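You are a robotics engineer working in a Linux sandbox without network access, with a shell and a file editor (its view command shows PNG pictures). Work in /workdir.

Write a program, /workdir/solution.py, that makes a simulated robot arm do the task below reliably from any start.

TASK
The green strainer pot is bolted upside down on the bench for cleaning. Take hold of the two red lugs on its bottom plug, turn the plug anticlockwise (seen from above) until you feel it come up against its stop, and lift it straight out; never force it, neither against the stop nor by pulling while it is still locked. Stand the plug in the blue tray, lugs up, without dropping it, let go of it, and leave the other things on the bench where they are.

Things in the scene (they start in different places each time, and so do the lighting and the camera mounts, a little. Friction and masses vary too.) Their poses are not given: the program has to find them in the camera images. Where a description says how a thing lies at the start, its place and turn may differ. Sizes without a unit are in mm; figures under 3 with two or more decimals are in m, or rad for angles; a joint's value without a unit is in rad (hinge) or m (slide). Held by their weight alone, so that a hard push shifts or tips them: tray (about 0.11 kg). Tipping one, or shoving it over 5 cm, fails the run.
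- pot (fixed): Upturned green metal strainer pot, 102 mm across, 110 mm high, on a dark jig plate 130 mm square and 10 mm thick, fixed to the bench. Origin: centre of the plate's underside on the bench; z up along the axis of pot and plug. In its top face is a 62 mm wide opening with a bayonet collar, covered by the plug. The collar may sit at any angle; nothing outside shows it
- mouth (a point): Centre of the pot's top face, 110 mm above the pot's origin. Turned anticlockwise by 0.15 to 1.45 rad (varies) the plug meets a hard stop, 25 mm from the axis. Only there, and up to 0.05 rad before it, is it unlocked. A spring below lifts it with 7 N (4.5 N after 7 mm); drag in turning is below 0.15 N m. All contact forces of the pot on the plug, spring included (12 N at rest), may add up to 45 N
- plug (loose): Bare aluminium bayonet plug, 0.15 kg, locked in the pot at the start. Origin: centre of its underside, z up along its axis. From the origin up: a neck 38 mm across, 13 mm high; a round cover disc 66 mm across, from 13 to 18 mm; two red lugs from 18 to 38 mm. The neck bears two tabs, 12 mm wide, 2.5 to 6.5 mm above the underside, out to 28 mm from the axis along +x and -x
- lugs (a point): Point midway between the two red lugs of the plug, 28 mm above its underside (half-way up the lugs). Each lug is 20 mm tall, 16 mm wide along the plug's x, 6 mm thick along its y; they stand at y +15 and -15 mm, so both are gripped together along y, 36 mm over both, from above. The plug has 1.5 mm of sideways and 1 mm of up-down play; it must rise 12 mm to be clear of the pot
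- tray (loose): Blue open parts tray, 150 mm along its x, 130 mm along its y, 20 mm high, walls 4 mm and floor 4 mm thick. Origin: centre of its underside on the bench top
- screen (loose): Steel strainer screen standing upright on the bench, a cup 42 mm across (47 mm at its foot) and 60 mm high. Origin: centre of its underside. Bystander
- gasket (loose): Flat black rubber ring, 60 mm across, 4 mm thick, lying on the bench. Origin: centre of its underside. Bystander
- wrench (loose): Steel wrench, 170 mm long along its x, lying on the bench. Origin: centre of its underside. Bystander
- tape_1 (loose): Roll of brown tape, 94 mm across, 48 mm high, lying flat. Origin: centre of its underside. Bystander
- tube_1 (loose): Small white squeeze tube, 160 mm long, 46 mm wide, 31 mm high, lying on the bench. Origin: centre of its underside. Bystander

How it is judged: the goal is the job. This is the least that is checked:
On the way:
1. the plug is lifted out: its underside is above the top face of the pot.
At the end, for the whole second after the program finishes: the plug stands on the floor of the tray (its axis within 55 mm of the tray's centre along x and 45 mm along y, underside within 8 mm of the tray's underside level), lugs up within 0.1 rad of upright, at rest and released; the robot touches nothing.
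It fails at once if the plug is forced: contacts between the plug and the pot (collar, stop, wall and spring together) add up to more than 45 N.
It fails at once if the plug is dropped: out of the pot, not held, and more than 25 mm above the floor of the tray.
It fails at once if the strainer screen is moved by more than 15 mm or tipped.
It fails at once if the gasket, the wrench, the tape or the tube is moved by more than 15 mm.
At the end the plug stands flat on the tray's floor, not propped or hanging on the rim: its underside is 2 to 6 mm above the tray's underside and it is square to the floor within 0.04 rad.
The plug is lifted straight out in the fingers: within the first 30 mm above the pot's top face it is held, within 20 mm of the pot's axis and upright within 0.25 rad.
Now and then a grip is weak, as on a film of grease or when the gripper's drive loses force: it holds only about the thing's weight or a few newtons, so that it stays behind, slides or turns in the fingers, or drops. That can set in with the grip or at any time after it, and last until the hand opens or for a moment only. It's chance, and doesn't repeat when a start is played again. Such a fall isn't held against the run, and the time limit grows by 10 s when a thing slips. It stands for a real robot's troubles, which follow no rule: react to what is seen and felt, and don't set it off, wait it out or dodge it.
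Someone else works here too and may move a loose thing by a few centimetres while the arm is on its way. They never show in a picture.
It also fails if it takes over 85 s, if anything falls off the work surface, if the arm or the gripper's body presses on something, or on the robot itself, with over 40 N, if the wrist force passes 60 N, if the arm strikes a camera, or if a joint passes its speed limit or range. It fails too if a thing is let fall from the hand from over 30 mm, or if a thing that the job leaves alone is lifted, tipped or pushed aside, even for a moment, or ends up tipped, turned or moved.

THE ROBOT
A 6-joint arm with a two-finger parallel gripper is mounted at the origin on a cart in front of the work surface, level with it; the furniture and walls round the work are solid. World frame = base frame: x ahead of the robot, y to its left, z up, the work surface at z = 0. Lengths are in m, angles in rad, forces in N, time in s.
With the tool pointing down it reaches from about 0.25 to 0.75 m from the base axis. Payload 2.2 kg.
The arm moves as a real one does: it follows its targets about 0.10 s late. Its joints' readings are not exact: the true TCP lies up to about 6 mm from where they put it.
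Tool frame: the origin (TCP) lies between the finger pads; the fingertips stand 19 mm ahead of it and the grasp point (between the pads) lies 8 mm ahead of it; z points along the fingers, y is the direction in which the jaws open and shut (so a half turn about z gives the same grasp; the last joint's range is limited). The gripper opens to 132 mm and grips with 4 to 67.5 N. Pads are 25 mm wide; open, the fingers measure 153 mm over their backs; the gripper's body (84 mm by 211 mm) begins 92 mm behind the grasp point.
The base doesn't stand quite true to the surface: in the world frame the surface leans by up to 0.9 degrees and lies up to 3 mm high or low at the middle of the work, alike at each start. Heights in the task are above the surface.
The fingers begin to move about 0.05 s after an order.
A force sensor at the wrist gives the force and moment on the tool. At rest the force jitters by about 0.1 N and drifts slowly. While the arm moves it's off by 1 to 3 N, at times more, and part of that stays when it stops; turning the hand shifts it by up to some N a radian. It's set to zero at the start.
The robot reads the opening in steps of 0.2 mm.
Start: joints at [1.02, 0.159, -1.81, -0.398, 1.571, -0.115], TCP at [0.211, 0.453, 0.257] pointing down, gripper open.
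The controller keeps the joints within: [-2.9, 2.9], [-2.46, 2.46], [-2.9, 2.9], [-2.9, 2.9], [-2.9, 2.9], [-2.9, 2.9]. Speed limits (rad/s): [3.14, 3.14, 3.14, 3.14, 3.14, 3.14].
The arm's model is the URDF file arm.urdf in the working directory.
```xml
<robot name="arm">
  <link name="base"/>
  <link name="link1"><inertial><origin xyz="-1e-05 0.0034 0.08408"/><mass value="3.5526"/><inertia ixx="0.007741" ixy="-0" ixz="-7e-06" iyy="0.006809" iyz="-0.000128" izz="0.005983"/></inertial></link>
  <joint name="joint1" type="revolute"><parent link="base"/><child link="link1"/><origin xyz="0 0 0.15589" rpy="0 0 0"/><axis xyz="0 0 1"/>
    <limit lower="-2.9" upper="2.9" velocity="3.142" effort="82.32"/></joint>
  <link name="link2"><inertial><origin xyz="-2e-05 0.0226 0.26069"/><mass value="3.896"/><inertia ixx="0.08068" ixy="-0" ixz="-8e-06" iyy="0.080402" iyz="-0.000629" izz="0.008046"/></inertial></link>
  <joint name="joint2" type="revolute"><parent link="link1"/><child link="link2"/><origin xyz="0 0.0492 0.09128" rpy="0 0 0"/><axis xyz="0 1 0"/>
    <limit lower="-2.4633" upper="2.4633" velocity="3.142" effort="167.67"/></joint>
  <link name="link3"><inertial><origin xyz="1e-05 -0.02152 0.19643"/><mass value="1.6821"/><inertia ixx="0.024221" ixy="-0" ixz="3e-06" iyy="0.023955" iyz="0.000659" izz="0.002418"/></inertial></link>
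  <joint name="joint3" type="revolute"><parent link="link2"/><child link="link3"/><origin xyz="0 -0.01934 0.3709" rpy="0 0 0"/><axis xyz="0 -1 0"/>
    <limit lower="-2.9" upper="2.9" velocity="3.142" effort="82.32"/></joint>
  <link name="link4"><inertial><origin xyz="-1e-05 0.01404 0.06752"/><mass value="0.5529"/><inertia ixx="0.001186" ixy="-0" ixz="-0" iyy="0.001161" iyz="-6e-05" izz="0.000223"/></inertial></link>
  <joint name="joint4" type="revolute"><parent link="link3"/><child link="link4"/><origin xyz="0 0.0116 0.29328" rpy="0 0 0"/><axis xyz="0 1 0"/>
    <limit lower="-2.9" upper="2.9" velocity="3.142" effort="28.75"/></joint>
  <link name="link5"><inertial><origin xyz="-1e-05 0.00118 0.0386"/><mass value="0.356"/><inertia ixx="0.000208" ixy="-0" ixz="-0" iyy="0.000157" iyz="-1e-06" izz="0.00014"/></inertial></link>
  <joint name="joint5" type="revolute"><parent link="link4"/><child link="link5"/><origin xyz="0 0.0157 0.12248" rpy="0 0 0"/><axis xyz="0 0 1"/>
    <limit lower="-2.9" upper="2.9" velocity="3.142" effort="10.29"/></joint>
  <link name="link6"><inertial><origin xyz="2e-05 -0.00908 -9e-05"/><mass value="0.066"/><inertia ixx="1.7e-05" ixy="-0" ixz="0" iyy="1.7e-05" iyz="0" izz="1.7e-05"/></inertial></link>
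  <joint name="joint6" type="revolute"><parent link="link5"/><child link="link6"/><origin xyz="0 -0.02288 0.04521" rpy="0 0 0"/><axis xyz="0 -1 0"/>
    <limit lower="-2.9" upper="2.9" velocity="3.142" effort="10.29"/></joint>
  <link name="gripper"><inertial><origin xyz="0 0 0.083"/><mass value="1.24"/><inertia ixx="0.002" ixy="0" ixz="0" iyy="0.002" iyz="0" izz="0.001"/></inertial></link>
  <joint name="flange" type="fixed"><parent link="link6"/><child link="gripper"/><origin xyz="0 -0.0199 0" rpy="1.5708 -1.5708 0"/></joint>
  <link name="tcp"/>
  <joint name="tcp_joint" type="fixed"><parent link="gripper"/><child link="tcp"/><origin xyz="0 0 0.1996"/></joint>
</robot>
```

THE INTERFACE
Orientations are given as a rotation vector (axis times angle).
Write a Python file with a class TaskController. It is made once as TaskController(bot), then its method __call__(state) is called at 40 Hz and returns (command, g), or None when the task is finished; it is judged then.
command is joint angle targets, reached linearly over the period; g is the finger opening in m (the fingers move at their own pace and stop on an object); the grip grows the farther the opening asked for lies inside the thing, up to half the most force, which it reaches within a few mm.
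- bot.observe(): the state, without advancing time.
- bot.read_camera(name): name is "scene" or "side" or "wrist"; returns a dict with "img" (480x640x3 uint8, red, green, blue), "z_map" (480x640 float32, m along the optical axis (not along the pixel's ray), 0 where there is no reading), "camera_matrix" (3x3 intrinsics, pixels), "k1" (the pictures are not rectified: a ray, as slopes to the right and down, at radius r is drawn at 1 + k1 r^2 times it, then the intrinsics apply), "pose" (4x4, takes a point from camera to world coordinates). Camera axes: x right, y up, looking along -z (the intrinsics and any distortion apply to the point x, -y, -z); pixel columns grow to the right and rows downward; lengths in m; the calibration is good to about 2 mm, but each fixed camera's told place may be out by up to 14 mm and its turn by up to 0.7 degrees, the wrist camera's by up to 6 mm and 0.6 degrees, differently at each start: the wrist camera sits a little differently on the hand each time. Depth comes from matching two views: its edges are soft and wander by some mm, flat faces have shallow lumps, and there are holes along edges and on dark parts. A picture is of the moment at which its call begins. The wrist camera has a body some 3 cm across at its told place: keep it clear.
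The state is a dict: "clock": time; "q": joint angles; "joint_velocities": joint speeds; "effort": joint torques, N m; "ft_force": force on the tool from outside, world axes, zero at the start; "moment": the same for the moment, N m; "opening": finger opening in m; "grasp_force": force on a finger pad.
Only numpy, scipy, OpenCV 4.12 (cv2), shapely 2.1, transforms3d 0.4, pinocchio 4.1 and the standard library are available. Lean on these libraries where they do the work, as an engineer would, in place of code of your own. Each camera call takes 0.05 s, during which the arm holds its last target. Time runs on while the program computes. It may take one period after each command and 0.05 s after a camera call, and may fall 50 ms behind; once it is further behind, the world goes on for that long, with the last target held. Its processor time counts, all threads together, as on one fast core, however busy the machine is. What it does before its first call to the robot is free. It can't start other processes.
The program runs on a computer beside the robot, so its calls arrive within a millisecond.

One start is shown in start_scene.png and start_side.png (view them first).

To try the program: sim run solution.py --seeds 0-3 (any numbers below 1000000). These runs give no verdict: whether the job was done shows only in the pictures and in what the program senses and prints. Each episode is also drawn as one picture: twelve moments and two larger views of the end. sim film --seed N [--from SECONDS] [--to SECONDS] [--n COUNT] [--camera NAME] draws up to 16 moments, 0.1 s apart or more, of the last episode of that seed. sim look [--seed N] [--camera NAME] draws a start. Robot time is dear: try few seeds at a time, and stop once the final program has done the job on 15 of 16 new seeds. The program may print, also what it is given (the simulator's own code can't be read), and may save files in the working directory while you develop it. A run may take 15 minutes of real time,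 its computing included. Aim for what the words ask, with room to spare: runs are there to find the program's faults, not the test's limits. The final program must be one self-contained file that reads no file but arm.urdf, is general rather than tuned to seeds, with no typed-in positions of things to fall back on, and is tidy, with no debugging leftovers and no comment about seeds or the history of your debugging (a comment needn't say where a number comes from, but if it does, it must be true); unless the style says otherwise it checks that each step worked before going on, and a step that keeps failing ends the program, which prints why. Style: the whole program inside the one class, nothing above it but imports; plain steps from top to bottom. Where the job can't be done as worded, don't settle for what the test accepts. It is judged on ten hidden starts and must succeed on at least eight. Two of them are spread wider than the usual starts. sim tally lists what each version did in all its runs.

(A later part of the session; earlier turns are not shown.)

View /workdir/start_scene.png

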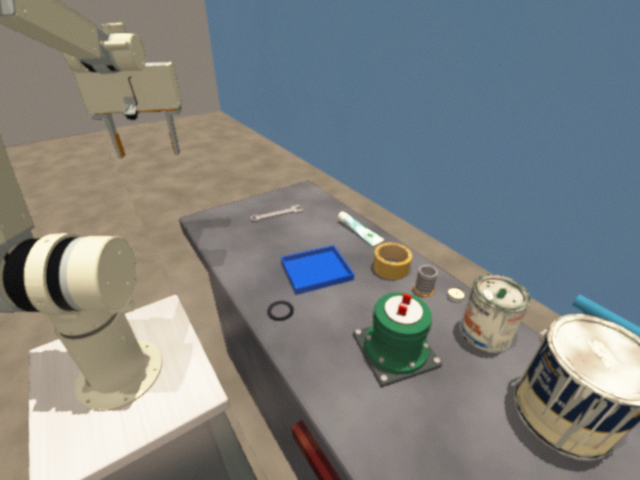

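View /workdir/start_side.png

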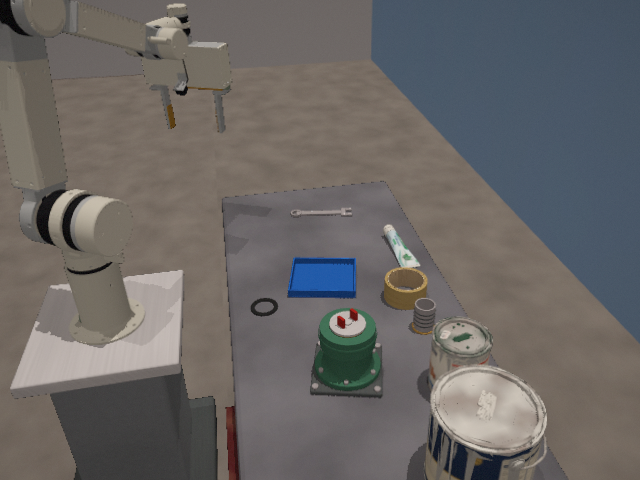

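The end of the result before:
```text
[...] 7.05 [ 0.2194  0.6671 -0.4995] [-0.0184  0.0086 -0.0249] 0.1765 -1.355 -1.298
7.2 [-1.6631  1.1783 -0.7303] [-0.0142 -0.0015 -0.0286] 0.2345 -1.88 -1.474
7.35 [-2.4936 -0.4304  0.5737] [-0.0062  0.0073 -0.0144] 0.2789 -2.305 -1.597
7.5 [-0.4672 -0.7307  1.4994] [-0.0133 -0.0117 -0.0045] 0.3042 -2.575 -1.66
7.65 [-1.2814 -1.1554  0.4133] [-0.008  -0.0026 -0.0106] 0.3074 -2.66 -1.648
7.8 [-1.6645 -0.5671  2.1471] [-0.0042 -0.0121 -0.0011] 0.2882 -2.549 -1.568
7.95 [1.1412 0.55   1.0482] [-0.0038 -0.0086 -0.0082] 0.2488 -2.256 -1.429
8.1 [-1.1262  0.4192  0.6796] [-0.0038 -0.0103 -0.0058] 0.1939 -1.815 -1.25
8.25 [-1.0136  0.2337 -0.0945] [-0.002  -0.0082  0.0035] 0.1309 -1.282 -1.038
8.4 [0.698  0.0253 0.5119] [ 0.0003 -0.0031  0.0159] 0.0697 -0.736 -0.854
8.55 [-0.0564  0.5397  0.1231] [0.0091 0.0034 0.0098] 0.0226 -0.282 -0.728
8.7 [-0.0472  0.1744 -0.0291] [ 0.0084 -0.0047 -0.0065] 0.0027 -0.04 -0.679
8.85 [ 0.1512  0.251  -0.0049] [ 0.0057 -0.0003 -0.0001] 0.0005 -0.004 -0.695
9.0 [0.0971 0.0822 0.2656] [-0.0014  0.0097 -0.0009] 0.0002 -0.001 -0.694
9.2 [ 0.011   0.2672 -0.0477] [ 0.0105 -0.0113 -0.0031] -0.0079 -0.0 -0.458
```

```bash
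cd /workdir; cat > solution.py <<'E'
from collections import deque
from types import SimpleNamespace

import cv2
import numpy as np
import pinocchio as pin
import shapely
from scipy.optimize import least_squares


class TaskController:
    """Unlocks the strainer pot's bayonet plug, lifts it out and stands it in the tray.

    The job is the generator `job`, which yields one command per control period.
    A pose is [x, y, z, tilt about x, tilt about y, yaw] in the bench frame: the world
    frame, levelled to the bench. A plug's pose is that of the middle of its disc's top.
    """

    DT = 0.025
    LAG = 5                     # periods by which the arm trails its target
    TRIES = 6
    TIME_LIMIT = 85.0
    SLIP_ALLOWANCE = 10.0

    FINGERTIP = 0.019           # ahead of the TCP
    TIP_GAP = 0.003             # left between the fingertips and the disc
    LOOK_HEIGHT = 0.07          # TCP above the disc for a close look
    TRAVEL_Z = 0.23
    WIDE, NARROW, SHUT = 0.09, 0.048, 0.026     # finger openings
    LUG_SPAN = 0.036
    DISC_TOP = 0.018            # above the plug's underside
    POT_TOP = 0.110
    TRAY_HALF = np.array([0.075, 0.065])
    TRAY_WALL = 0.004           # the floor is as thick

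    TURN_SPEED = 0.10
    STOP_TORQUE = 0.20          # more than the drag can be
    PULL_LIMIT = 6.0
    TOUCH_FORCE = 2.5

    DOWN = np.diag([1.0, -1.0, -1.0])
    Z = np.array([0.0, 0, 1, 0, 0, 0])
    YAW = np.array([0.0, 0, 0, 0, 0, 1])

    class Retry(Exception):
        """A step went wrong, and the hand may safely open for another try."""

    class Abort(Exception):
        """The job cannot go on."""

    def __init__(self, bot):
        self.bot = bot
        self.model = pin.buildModelFromUrdf("arm.urdf")
        self.data = self.model.createData()
        self.tcp = self.model.getFrameId("tcp")
        self.level = np.eye(4)          # world frame to bench frame
        self.wrist_fix = np.eye(4)      # correction to the wrist camera's told pose
        self.rays = {}
        self.trail = deque(maxlen=self.LAG + 1)
        self.wrenches = deque(maxlen=8)
        self.zero = np.zeros(6)
        self.slipped = False
        self.steps = self.job()

    def __call__(self, state):
        self.state = state
        self.wrenches.append(np.r_[state["ft_force"], state["moment"]])
        try:
            return next(self.steps, None)
        except (self.Abort, self.Retry) as reason:
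            print(f"Gave up at {state['clock']:.1f} s: {reason}")
            return None

    # ---------------------------------------------------------------- the job

    def job(self):
        self.q = np.array(self.state["q"])
        self.pose = self.pose_of(self.tool_frame(self.q) @ self.frame(rotation=self.DOWN))
        self.opening = self.WIDE

        pot = self.survey()
        yield from self.calibrate_wrist_camera(pot)
        yield from self.touch_disc()

        for _ in range(self.TRIES):
            try:
                plug = yield from self.find_plug()
                if self.stands_in_tray(plug):
                    self.say("the plug stands in the tray")
                    return
                yield from self.take_hold(plug)
                if self.is_seated(plug):
                    yield from self.turn_to_stop()
                yield from self.lift(plug)
                yield from self.carry_to_tray()
                yield from self.set_down()
            except self.Retry as reason:
                self.say(f"trying again: {reason}")
            yield from self.let_go()
        raise self.Abort(f"the plug is not in the tray after {self.TRIES} tries")

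    def survey(self):
        """Finds the tray and all tall things with the fixed cameras; returns the pot's place."""
        views = [self.look(name) for name in ("scene", "side")]
        green, blue, tall = [], [], []
        for view in views:
            x, y, z = np.moveaxis(view.points, -1, 0)
            near = view.valid & (x > 0.2) & (np.hypot(x, y) < 0.9)
            green.append(view.points[near & view.green & (z > 0.07) & (z < 0.13)])
            blue.append(view.points[near & view.blue & (abs(z) < 0.04)])
            tall.append(view.points[near & (z > 0.10) & (z < 0.20)])
        pots, trays = self.clusters(np.vstack(green)), self.clusters(np.vstack(blue))
        if not pots or not trays:
            raise self.Abort("the fixed cameras do not show both the pot and the tray")
        self.tray = self.pose_at(*cv2.minAreaRect(trays[0][:, :2].astype(np.float32))[0], 0)
        self.tall = shapely.multipoints(np.unique(np.vstack(tall)[:, :2].round(2), axis=0))
        return np.array(cv2.minEnclosingCircle(pots[0][:, :2].astype(np.float32))[0])

    def calibrate_wrist_camera(self, pot):
        """Views plug and bench at three turns of the hand: what turns along is the camera's error."""
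        yaws = np.arctan2(pot[1], pot[0]) + np.array([0.9, -0.3, -1.5])
        yield from self.move(self.pose_at(*pot, self.TRAVEL_Z, yaws[0]))
        plug = self.locate_plug(self.look("wrist"), pot, 0.08)
        if plug is None:
            raise self.Abort("no plug to be seen on the pot")

        tools, centres, normals, bench_points = [], [], [], []
        for yaw in yaws:
            yield from self.move(self.pose_at(*plug[:2], plug[2] + self.LOOK_HEIGHT, yaw))
            view = self.look("wrist")
            seen = self.locate_plug(view, plug, 0.05)
            if seen is None:
                raise self.Abort("lost sight of the plug while calibrating the wrist camera")
            low = abs(view.points[..., 2] - plug[2] + self.POT_TOP) < 0.025
            point, normal = self.fit_plane(view.points[view.valid & view.grey & low][::20])
            tools.append(view.tool)
            centres.append(seen[:3])
            normals.append(normal)
            bench_points.append(point)

        system = np.vstack([np.hstack([np.eye(2), tool[:2, :2]]) for tool in tools])
        measured = np.vstack([np.c_[c[:2], n[:2]] for c, n in zip(centres, normals)])
        solution = np.linalg.lstsq(system, measured, rcond=None)[0]
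        if abs(system @ solution - measured)[:, 0].max() > 0.001:
            raise self.Abort("the wrist camera's views of the plug disagree")
        (centre, shift), (up, lean) = solution.T.reshape(2, 2, 2)

        pivot = (np.linalg.inv(tools[-1]) @ np.r_[centres[-1], 1])[:3]
        turn = pin.exp3(np.cross(np.r_[lean, -1], [0, 0, -1]))
        fix = self.frame(pivot - turn @ pivot - np.r_[shift, 0], turn)
        mount = np.linalg.inv(view.tool) @ view.camera
        self.wrist_fix = np.linalg.inv(mount) @ fix @ mount
        self.mount = mount
        self.level = self.frame(rotation=pin.exp3(np.cross(np.r_[up, 1], [0, 0, 1])))
        self.pose = self.pose_of(self.tool_frame(self.q) @ self.frame(rotation=self.DOWN))
        self.pose[5] = yaws[-1]
        self.seat = self.level[:3, :3] @ np.r_[centre, np.mean(centres, axis=0)[2]]
        self.seat_yaw = seen[5]
        self.last_seen = self.seat

    def touch_disc(self):
        """Feels for the disc with the fingertips, which gives the camera's error in height."""
        yaw = self.nearest_grip_yaw(self.seat_yaw, self.seat, room=1.5)
        contact = self.pose_at(*self.seat[:2], self.seat[2] + self.FINGERTIP, yaw)
        self.opening = self.NARROW
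        yield from self.move(contact + 0.04 * self.Z)
        yield from self.tare()
        if (yield from self.creep(-0.031 * self.Z, 0.025, self.bumped)):
            raise self.Abort("the fingers met something above the disc")
        yield from self.tare()
        if not (yield from self.creep(-0.02 * self.Z, 0.005, self.touched)):
            raise self.Abort("the fingertips did not find the disc")
        error = self.pose[2] - contact[2]
        self.wrist_fix = (np.linalg.inv(self.mount) @ self.frame([0, 0, -error])
                          @ self.mount @ self.wrist_fix)
        self.seat[2] += error
        self.bench_z = self.seat[2] - self.POT_TOP - 0.006
        yield from self.move(self.pose + 0.035 * self.Z)

    def find_plug(self):
        """Returns the plug's pose, seen from close above, wherever the plug now is."""
        plug = self.locate_plug(self.look("wrist"), self.last_seen, 0.06)
        if plug is None or np.linalg.norm(plug[:3] - self.pose[:3]) > self.LOOK_HEIGHT + 0.02:
            self.opening = self.WIDE
            yield from self.move(self.pose + max(self.TRAVEL_Z - self.pose[2], 0) * self.Z)
            for turn in (0, -np.sign(self.heading(self.pose)) * np.pi / 2):
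                yaw = self.pose[5] + turn
                yield from self.move(self.pose_at(*self.last_seen[:2], self.TRAVEL_Z, yaw))
                plug = self.locate_plug(self.look("wrist"), self.last_seen, 0.25)
                if plug is not None:
                    break
            else:
                raise self.Abort("the plug is nowhere to be seen with its lugs up")
        self.last_seen = plug[:3]
        return plug

    def take_hold(self, plug):
        """Lowers the open fingers round the lugs and closes them."""
        if self.state["clock"] > self.TIME_LIMIT + self.slipped * self.SLIP_ALLOWANCE - 8:
            raise self.Abort("no time is left for another grip")
        grip = self.grip_pose(plug)
        axis = np.r_[self.matrix(grip)[:3, 2], 0, 0, 0]
        if np.linalg.norm(grip[:2] - self.pose[:2]) > 0.01 or abs(grip[5] - self.pose[5]) > 0.2:
            above = grip + 0.05 * axis
            yield from self.move(np.r_[above[:2], max(above[2], self.pose[2]), above[3:]])
            yield from self.move(above, until=self.bumped)
            plug = self.locate_plug(self.look("wrist"), plug, 0.05)
            if plug is None:
                raise self.Retry("lost sight of the plug")
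            grip = self.grip_pose(plug)
        self.opening = self.NARROW
        yield from self.move(grip + 0.025 * axis)
        yield from self.tare()
        if (yield from self.creep(-0.025 * axis, 0.02, self.bumped)):
            raise self.Retry("the fingers met something on the way down")
        yield from self.tare()

        for opening in np.linspace(self.NARROW, self.SHUT, 24):
            self.opening = opening
            self.comply()
            yield self.command()
        for _ in range(12):
            self.comply()
            yield self.command()
        self.check_grip()
        self.held_at = self.plug_in_hand()
        if self.held_at is None:
            raise self.Retry("the plug is not between the fingers")

    def turn_to_stop(self):
        """Turns the plug anticlockwise until the torque rises, then eases off the stop."""
        def at_stop():
            self.check_grip()
            return -self.wrench()[5] > self.STOP_TORQUE

        start = self.pose[5]
        if not (yield from self.creep(1.6 * self.YAW, self.TURN_SPEED, at_stop, comply=True)):
            raise self.Retry("no stop was felt")
        self.say(f"felt the stop after {self.pose[5] - start:.2f} rad")
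        yield from self.creep(-0.02 * self.YAW, self.TURN_SPEED, comply=True)
        if self.slide() > 0.0015:
            raise self.Retry("the spring pushes the plug through the grip")

    def lift(self, plug):
        """Lifts the plug straight up, giving way if it is held back and watching it for slip."""
        def held_back():
            return -self.wrench()[2] > self.PULL_LIMIT

        start = self.pose.copy()
        for rise, speed in ((0.002, 0.002), (0.012, 0.008), (0.012, 0.03)):
            if (yield from self.creep(rise * self.Z, speed, held_back, comply=True)):
                yield from self.creep((start[2] - self.pose[2]) * self.Z, 0.01, self.bumped)
                raise self.Retry("the plug is held back")
            if self.slide() > 0.002 or not self.grip_is_firm():
                self.slipped = True
                yield from self.creep((start[2] - self.pose[2]) * self.Z, 0.015, self.touched)
                raise self.Retry("the plug slips as it is lifted")

    def carry_to_tray(self):
        """Carries the plug level over everything on the bench and brings it above the tray."""
        hang = self.FINGERTIP + self.TIP_GAP + self.DISC_TOP
        over_pot = self.bench_z + self.POT_TOP + 0.036 + hang
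        over_rim = self.bench_z + 0.045 + hang
        if not self.over_tray(self.pose):
            yield from self.carry(self.pose_at(*self.pose[:2], over_pot, self.pose[5]))
            yield from self.carry(self.pose_at(*self.tray[:2], over_pot, self.clear_yaw(self.tray)))
        self.locate_tray(self.look("wrist"))
        for _ in range(4):
            yield from self.carry(self.pose_at(*self.tray[:2], over_rim, self.pose[5]))
            seen = self.locate_tray(self.look("wrist"))
            if seen and np.linalg.norm(self.tray[:2] - self.pose[:2]) < 0.008:
                return
        raise self.Abort("cannot get a steady view of the tray")

    def carry(self, goal):
        if (yield from self.move(goal, until=self.hand_is_empty)):
            self.slipped = True
            raise self.Retry("the plug fell from the fingers")

    def set_down(self):
        """Lowers the plug until the tray's floor bears it."""
        held_at = self.plug_in_hand()
        hang = (self.held_at if held_at is None else held_at)[2] + self.DISC_TOP
        clearance = self.pose[2] - hang - self.tray[2] - self.TRAY_WALL
        yield from self.tare()
        if (yield from self.creep(-(clearance - 0.004) * self.Z, 0.03, self.bumped)):
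            return
        yield from self.tare()
        yield from self.creep(-0.012 * self.Z, 0.004, self.touched)

    def let_go(self):
        """Opens and backs away, slowly at first, in case the spring lifts the plug after the tips."""
        self.last_seen = self.pose[:3].copy()
        axis = np.r_[self.matrix(self.pose)[:3, 2], 0, 0, 0]
        self.opening = self.NARROW
        yield from self.wait(0.4)
        yield from self.creep(0.01 * axis, 0.02)
        yield from self.move(self.pose + 0.035 * axis)

    # ---------------------------------------------------------------- checks and choices

    def grip_is_firm(self):
        return (self.state["grasp_force"] > 12
                and abs(self.state["opening"] - self.LUG_SPAN) < 0.0025)

    def check_grip(self):
        if not self.grip_is_firm():
            raise self.Retry(f"poor grip ({self.state['grasp_force']:.0f} N at "
                             f"{self.state['opening'] * 1000:.1f} mm)")

    def hand_is_empty(self):
        return self.state["opening"] < self.LUG_SPAN - 0.005

    def plug_in_hand(self):
        """The middle of the disc's top in the tool frame, or None if it is not at the fingers."""
        view = self.look("wrist")
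        plug = self.locate_plug(view, self.pose, 0.05)
        if plug is None:
            return None
        place = (np.linalg.inv(view.tool) @ np.r_[plug[:3], 1])[:3]
        return place if place[2] < self.FINGERTIP + 0.02 else None

    def slide(self):
        """How far the plug has moved in the fingers since they closed."""
        place = self.plug_in_hand()
        return np.inf if place is None else np.linalg.norm(place - self.held_at)

    def touched(self):
        return self.wrench()[2] > self.TOUCH_FORCE

    def bumped(self):
        return np.linalg.norm(self.wrench()[:3]) > 2 * self.TOUCH_FORCE

    def is_seated(self, plug):
        """Whether the plug is down in the collar, not yet raised by the spring."""
        return np.linalg.norm(plug[:2] - self.seat[:2]) < 0.006 and abs(plug[2] - self.seat[2]) < 0.002

    def over_tray(self, pose):
        offset = (np.linalg.inv(self.matrix(self.tray)) @ np.r_[pose[:3], 1])[:2]
        return np.all(abs(offset) < self.TRAY_HALF - 0.032)

    def stands_in_tray(self, plug):
        if plug[2] > self.bench_z + 0.05 or not self.locate_tray(self.look("wrist")):
            return False
        above_floor = plug[2] - self.DISC_TOP - self.tray[2] - self.TRAY_WALL
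        return self.over_tray(plug) and abs(above_floor) < 0.002 and np.hypot(*plug[3:5]) < 0.035

    def heading(self, pose):
        """The hand's yaw relative to the arm's direction, which the last joint has to supply."""
        return pose[5] - np.arctan2(pose[1], pose[0])

    def nearest_grip_yaw(self, yaw, place, room):
        """Of the yaws half a turn apart, the nearest that leaves `room` to turn anticlockwise."""
        yaws = yaw + np.pi * np.arange(-2, 3)
        headings = yaws - np.arctan2(place[1], place[0])
        yaws = yaws[(headings > -2.35) & (headings + room < 2.35)]
        return yaws[np.argmin(abs(yaws - self.pose[5]))]

    def grip_pose(self, plug):
        grip = plug.copy()
        if np.hypot(*grip[3:5]) < 0.04:
            grip[3:5] = 0
        grip[:3] += self.matrix(grip)[:3, 2] * (self.FINGERTIP + self.TIP_GAP)
        grip[5] = self.nearest_grip_yaw(plug[5], plug, room=1.5 if self.is_seated(plug) else 0)
        return grip

    def clear_yaw(self, place):
        """A yaw near the present one at which the gripper's body clears tall things at `place`."""
        corners = np.array([[-0.042, -0.106], [0.042, -0.106], [0.042, 0.106], [-0.042, 0.106]])

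        def merit(yaw):
            body = shapely.Polygon(corners @ pin.exp3(yaw * self.Z[:3])[:2, :2].T + place[:2])
            return min(body.distance(self.tall), 0.05) - 0.002 * abs(yaw - self.pose[5])

        return max(np.arctan2(place[1], place[0]) + np.linspace(-1.8, 1.8, 19), key=merit)

    def say(self, text):
        print(f"{self.state['clock']:.1f} s: {text}")

    # ---------------------------------------------------------------- seeing

    def look(self, name):
        """Takes a picture; returns its points in the bench frame and its colour masks."""
        tool = self.tool_frame(np.array(self.bot.observe()["q"]))
        shot = self.bot.read_camera(name)
        intrinsics, k1 = shot["camera_matrix"], shot["k1"]
        if name not in self.rays:
            pixels = np.dstack(np.meshgrid(np.arange(640.0), np.arange(480.0)))
            slopes = cv2.undistortPoints(pixels.reshape(-1, 1, 2), intrinsics, np.array([k1, 0, 0, 0]))
            rays = np.dstack([slopes.reshape(480, 640, 2), np.ones((480, 640))]) * [1, -1, -1]
            self.rays[name] = rays.astype(np.float32)
        camera = self.level @ shot["pose"] @ (self.wrist_fix if name == "wrist" else np.eye(4))
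        hue, saturation, value = cv2.split(cv2.cvtColor(shot["img"], cv2.COLOR_RGB2HSV))
        coloured = (saturation > 70) & (value > 25)
        return SimpleNamespace(
            tool=tool, camera=camera, intrinsics=intrinsics, k1=k1, valid=shot["z_map"] > 0,
            points=cv2.transform(self.rays[name] * shot["z_map"][..., None], camera[:3]),
            red=coloured & ((hue < 9) | (hue > 168)), green=coloured & (hue > 50) & (hue < 92),
            blue=(saturation > 100) & (hue > 98) & (hue < 122), grey=saturation < 60)

    def locate_plug(self, view, near, radius):
        """The pose of the plug within `radius` of `near`, or None if it is not seen lugs up."""
        red = view.points[view.red & view.valid]
        red = red[np.linalg.norm(red[:, :2] - near[:2], axis=1) < radius]
        for lugs in self.clusters(red, reach=0.035)[:3]:
            plug = self.fit_plug(view, lugs)
            if plug is not None:
                return plug
        return None

    def fit_plug(self, view, lugs):
        """Fits a plane to the disc round the red points, then the lugs' outline to the red mask."""
        middle = np.median(lugs, axis=0)
        middle = lugs[np.linalg.norm(lugs - middle, axis=1) < 0.045].mean(axis=0)
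        offset = view.points - middle.astype(np.float32)
        close = view.valid & (np.einsum("ijk,ijk->ij", offset, offset) < 0.032 ** 2)
        red = view.red & self.grown(view.red & close, 7)
        disc = view.points[close & view.grey & ~self.grown(red, 9)]
        x, y, z = ((disc - view.tool[:3, 3]) @ view.tool[:3, :3]).T
        finger = (abs(x) < 0.017) & (abs(y) > self.state["opening"] / 2 - 0.004) & (z < 0.03)
        if np.count_nonzero(~finger) < 200 or np.count_nonzero(red) < 100:
            return None
        point, normal = self.fit_plane(disc[~finger])
        if (middle - point) @ normal < 0.004 or normal[2] < 0.7:
            return None
        tilt = np.cross([0, 0, 1], normal)[:2] / np.sinc(np.arccos(min(normal[2], 1)) / np.pi)
        face = self.matrix(np.r_[middle - normal * ((middle - point) @ normal), tilt, 0])
        flat = ((view.points[red & close] - face[:3, 3]) @ face[:3, :3])[:, :2]
        across = np.linalg.eigh(np.cov(flat.T))[1][:, 0]

        contours = cv2.findContours(red.astype(np.uint8), cv2.RETR_EXTERNAL, cv2.CHAIN_APPROX_NONE)[0]
        outline = np.vstack([contour[:, 0] for contour in contours]).astype(float)
        outline_points = shapely.points(outline)
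        box = np.array([[x, y, z] for x in (-0.008, 0.008) for y in (-0.003, 0.003) for z in (0, 0.02)])

        def misfit(guess):
            frame = face @ self.matrix(self.pose_at(*guess[:2], 0, guess[2]))
            hulls = [shapely.MultiPoint(self.project(view, frame, box + [0, y, 0])).convex_hull
                     for y in (-0.015, 0.015)]
            shape = shapely.union_all(hulls)
            side = np.where(shapely.contains_xy(shape, outline), -1, 1)
            return side * shapely.distance(shape.boundary, outline_points) - guess[3]

        fit = least_squares(misfit, [0, 0, np.arctan2(across[1], across[0]), 0], loss="soft_l1",
                            x_scale=[0.001, 0.001, 0.03, 1], max_nfev=12)
        if np.median(abs(fit.fun)) > 1.2 or abs(fit.x[3]) > 3:
            return None
        return np.r_[(face @ [*fit.x[:2], 0, 1])[:3], tilt, fit.x[2]]

    def locate_tray(self, view):
        """Fits the tray's rim to the blue points and updates `self.tray`; False if that fails."""
        blue = view.points[view.blue & view.valid][::3]
        trays = self.clusters(blue[abs(blue[:, 2] - self.bench_z) < 0.035], reach=0.02)
        if not trays:
            return False
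        floor = np.percentile(trays[0][:, 2], 30)
        rim = trays[0][trays[0][:, 2] > floor + 0.011][:, :2]
        if len(rim) < 60:
            return False
        centre, _, angle = cv2.minAreaRect(trays[0][:, :2].astype(np.float32))

        def misfit(guess):
            local = (rim - guess[:2]) @ pin.exp3(guess[2] * self.Z[:3])[:2, :2]
            return np.max(abs(local) - self.TRAY_HALF + self.TRAY_WALL / 2, axis=1)

        fits = [least_squares(misfit, [*centre, np.radians(angle + quarter)], loss="soft_l1",
                              f_scale=0.002, x_scale=[1, 1, 15], max_nfev=20) for quarter in (0, 90)]
        best = min(fits, key=lambda fit: fit.cost)
        if np.median(abs(best.fun)) > 0.003:
            return False
        self.tray = self.pose_at(*best.x[:2], floor - self.TRAY_WALL, best.x[2])
        return True

    @staticmethod
    def project(view, frame, points):
        """The pixels at which `points`, given in `frame`, appear."""
        to_camera = np.linalg.inv(view.camera) @ frame
        x, y, z = (points @ to_camera[:3, :3].T + to_camera[:3, 3]).T
        slopes = np.c_[-x / z, y / z]
        slopes *= 1 + view.k1 * (slopes ** 2).sum(axis=1, keepdims=True)
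        return slopes * np.diag(view.intrinsics)[:2] + view.intrinsics[:2, 2]

    @staticmethod
    def grown(mask, size):
        return cv2.dilate(mask.astype(np.uint8), np.ones((size, size), np.uint8)) > 0

    def clusters(self, points, reach=0.015, cell=0.005):
        """Groups of points that lie together as seen from above, the most numerous first."""
        if len(points) == 0:
            return []
        cells = tuple(((points[:, :2] - points[:, :2].min(axis=0)) / cell).astype(int).T)
        grid = np.zeros(np.max(cells, axis=1) + 1, bool)
        grid[cells] = True
        labels = cv2.connectedComponents(self.grown(grid, round(reach / cell)).astype(np.uint8))[1][cells]
        counts = np.bincount(labels)
        return [points[labels == i].astype(float) for i in np.argsort(-counts) if counts[i] >= 40]

    @staticmethod
    def fit_plane(points):
        """A point and the upward normal of the plane on which most of the points lie."""
        points = kept = points.astype(float)
        for _ in range(6):
            point = kept.mean(axis=0)
            normal = np.linalg.eigh(np.cov(kept.T))[1][:, 0]
            distance = abs((points - point) @ normal)
            kept = points[distance <= 2.5 * np.median(distance)]
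        return point, normal * np.sign(normal[2])

    # ---------------------------------------------------------------- moving and feeling

    def move(self, goal, until=None):
        """A smooth straight move; returns True if `until` cut it short."""
        start, way = self.pose.copy(), goal - self.pose
        length, angle = np.linalg.norm(way[:3]), np.linalg.norm(way[3:])
        duration = max(0.2, 2.6 * np.sqrt(length), length / 0.25, 0.8 * np.sqrt(angle), angle / 1.1)
        phases = np.r_[np.linspace(0, 1, int(duration / self.DT)), np.ones(2 * self.LAG)]
        for u in phases:
            if until and until():
                yield from self.wait(0.3)
                return True
            self.pose = start + way * u ** 3 * (10 - 15 * u + 6 * u * u)
            yield self.command()
        return False

    def creep(self, way, speed, until=None, comply=False):
        """A slow steady move; if `until` comes true, stops where the arm is and returns True."""
        count = max(1, round(np.linalg.norm(way) / speed / self.DT))
        for i in range(count + self.LAG):
            if until and until():
                self.pose = self.trail[0].copy()
                yield from self.wait(0.25)
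                return True
            if i < count:
                self.pose = self.pose + way / count
            if comply:
                self.comply()
            yield self.command()
        return False

    def comply(self):
        """Gives way to a sideways force that is larger than the sensor's error."""
        force = self.wrench()[:2]
        size = np.linalg.norm(force)
        if size > 2.0:
            self.pose[:2] += force / size * min(0.00015 * (size - 2.0), 0.003) * self.DT

    def wait(self, duration):
        for _ in range(round(duration / self.DT)):
            yield self.command()

    def tare(self):
        yield from self.wait(self.wrenches.maxlen * self.DT)
        self.zero = np.mean(self.wrenches, axis=0)

    def wrench(self):
        return self.wrenches[-1] - self.zero

    def command(self):
        """The joint targets for `self.pose`, and the finger opening."""
        goal = self.matrix(self.pose) @ self.frame(rotation=self.DOWN)
        q = self.q
        for _ in range(3):
            error = pin.log6(np.linalg.inv(self.tool_frame(q)) @ goal).vector
            jacobian = pin.computeFrameJacobian(self.model, self.data, q, self.tcp, pin.LOCAL)
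            q = q + np.linalg.solve(jacobian, error)
        too_fast = np.any(abs(q - self.q) > 0.9 * self.model.velocityLimit * self.DT)
        if too_fast or np.any(abs(q) > self.model.upperPositionLimit - 0.05):
            raise self.Abort("the pose asked for is out of the arm's reach")
        self.q = q
        self.trail.append(self.pose.copy())
        return q, self.opening

    def tool_frame(self, q):
        pin.framesForwardKinematics(self.model, self.data, q)
        return self.level @ self.data.oMf[self.tcp].homogeneous

    @staticmethod
    def frame(place=(0, 0, 0), rotation=np.eye(3)):
        return pin.SE3(rotation, np.array(place, float)).homogeneous

    @staticmethod
    def pose_at(x, y, z, yaw=0.0):
        return np.array([x, y, z, 0, 0, yaw], float)

    def matrix(self, pose):
        return self.frame(pose[:3], pin.exp3(np.r_[pose[3:5], 0]) @ pin.exp3(pose[5] * self.Z[:3]))

    @staticmethod
    def pose_of(frame):
        tilt = pin.Quaternion.FromTwoVectors(np.array([0.0, 0, 1]), frame[:3, 2].copy()).matrix()
        spin = tilt.T @ frame[:3, :3]
        return np.r_[frame[:3, 3], pin.log3(tilt)[:2], np.arctan2(spin[1, 0], spin[0, 0])]
E
cat > dev/wrap.py <<'E'

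import pickle, os
Base=TaskController
class TaskController(Base):
    def __init__(s,bot):
        super().__init__(bot); s.log=[]; s.shots=[]; s.phase=''; s.tag=None
        np.set_printoptions(precision=4,suppress=True,linewidth=170)
    def __call__(s,st):
        try: r=super().__call__(st)
        except Exception:
            import traceback; print(traceback.format_exc()); r=None
        g=s.steps.gi_yieldfrom
        ph=g.__name__ if g else ''
        if ph!=s.phase and VERB: print('  %.1f %s'%(st['clock'],ph))
        s.phase=ph
        s.log.append(dict(st,phase=ph,pose=s.pose.copy(),w=s.wrench(),g=s.opening,meas=s.pose_of(s.tool_frame(np.array(st['q']))@s.frame(rotation=s.DOWN))))
        if r is None:
            tag='%d'%(abs(s.seat[0])*1e5) if hasattr(s,'seat') else 'x'
            pickle.dump(s.log,open('dev/log_%s.pkl'%tag,'wb'))
            out='log '+tag
            for ph in ('touch_disc','take_hold','turn_to_stop','lift','set_down'):
                W=np.array([l['w'] for l in s.log if l['phase']==ph])
                if len(W): out+=' | %s xy %.1f z %.1f..%.1f Mz %.2f'%(ph[:5],np.hypot(W[:,0],W[:,1]).max(),W[:,2].min(),W[:,2].max(),abs(W[:,5]).max())
            print(out)
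        return r
    def locate_plug(s,*a):
        r=super().locate_plug(*a)
        if VERB or r is None: print('    plug',r)
        return r
    def plug_in_hand(s):
        r=super().plug_in_hand()
        if VERB: print('    inhand',r,s.state['grasp_force'],s.state['opening'])
        return r
    def locate_tray(s,*a):
        r=super().locate_tray(*a)
        if VERB or not r: print('    tray',r,s.tray,s.bench_z)
        return r
    def stands_in_tray(s,p):
        r=super().stands_in_tray(p)
        if r: print('    final off',(p[:3]-s.tray[:3])*1e3,'tilt',p[3:5],'seat',s.seat,'tray',s.tray[:2])
        return r
E
cat > dev/go.sh <<'E'
cd /workdir; (cat solution.py; echo "VERB=${2:-0}"; cat dev/wrap.py $3) > dev/t.py; sim run dev/t.py --seeds $1
E
bash dev/go.sh 0 1
```

```text
seed 0: ran (41.85 s)
  peaks (forces smoothed over 0.04 s; joint_speed as a share of its limit): {'wrist_N': 19.62, 'joint_speed': 0.67}
  printed:
      0.0 calibrate_wrist_camera
        plug [ 0.4672  0.0464  0.1152  0.0139  0.0023 -1.264 ]
        plug [ 0.4675  0.0462  0.1155  0.0115  0.0033 -1.2623]
        plug [ 0.4633  0.0499  0.1155  0.0209 -0.0059 -1.2565]
        plug [ 0.4653  0.0552  0.1155  0.0144 -0.012  -1.269 ]
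      5.8 touch_disc
        plug [ 0.4676  0.0523  0.1117  0.0004 -0.0006 -1.2613]
      11.3 take_hold
        plug [ 0.4674  0.0523  0.1119  0.0005 -0.0014 -1.2575]
        inhand [-0.0003  0.      0.0216] 33.74907195568085 0.03586
      14.4 turn_to_stop
    28.5 s: felt the stop after 1.36 rad
        plug [ 0.4705  0.052   0.1146 -0.0019 -0.0027 -3.0535]
        inhand [-0.0005  0.0001  0.0216] 33.75136435031891 0.03586
      28.9 lift
        plug [ 0.4705  0.0521  0.1146  0.0004 -0.0022 -3.055 ]
        inhand [-0.0005  0.      0.0216] 33.75159502029419 0.03586
        plug [ 0.4655  0.0522  0.1255  0.0021  0.0006 -3.0554]
        inhand [-0.0004  0.0001  0.0216] 33.748884201049805 0.03586
        plug [ 0.4664  0.0531  0.1386  0.0016 -0.0017 -3.0545]
        inhand [-0.0004  0.0001  0.0216] 33.748621344566345 0.03586
      32.3 carry_to_tray
        tray True [ 0.5146 -0.1659 -0.0043  0.      0.      0.1568] -0.004333501804548926
        tray True [ 0.5145 -0.1665 -0.0037  0.      0.      0.1567] -0.004333501804548926
        plug [ 0.5148 -0.1662  0.0591 -0.0025 -0.0016  2.6338]
        inhand [-0.0002  0.0001  0.0216] 33.74845504760742 0.03586
      35.5 set_down
      38.7 let_go
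        plug [ 0.515  -0.1659  0.0185  0.0015 -0.0034  2.6391]
        tray True [ 0.5145 -0.1665 -0.0037  0.      0.      0.1576] -0.004333501804548926
        final off [ 0.4924  0.5782 22.283 ] tilt [ 0.0015 -0.0034] seat [0.4687 0.0525 0.1117] tray [ 0.5145 -0.1665]
    40.5 s: the plug stands in the tray
      40.5 
    log 46868 | touch xy 3.0 z -2.4..5.2 Mz 0.04 | take_ xy 0.9 z -2.4..0.9 Mz 0.04 | turn_ xy 9.6 z -19.9..5.1 Mz 0.22 | lift xy 9.3 z -3.5..3.7 Mz 0.05 | set_d xy 1.2 z -1.8..3.5 Mz 0.02
seed 0 drawn, picture: /workdir/pics/film_4_0.png
1 run
```

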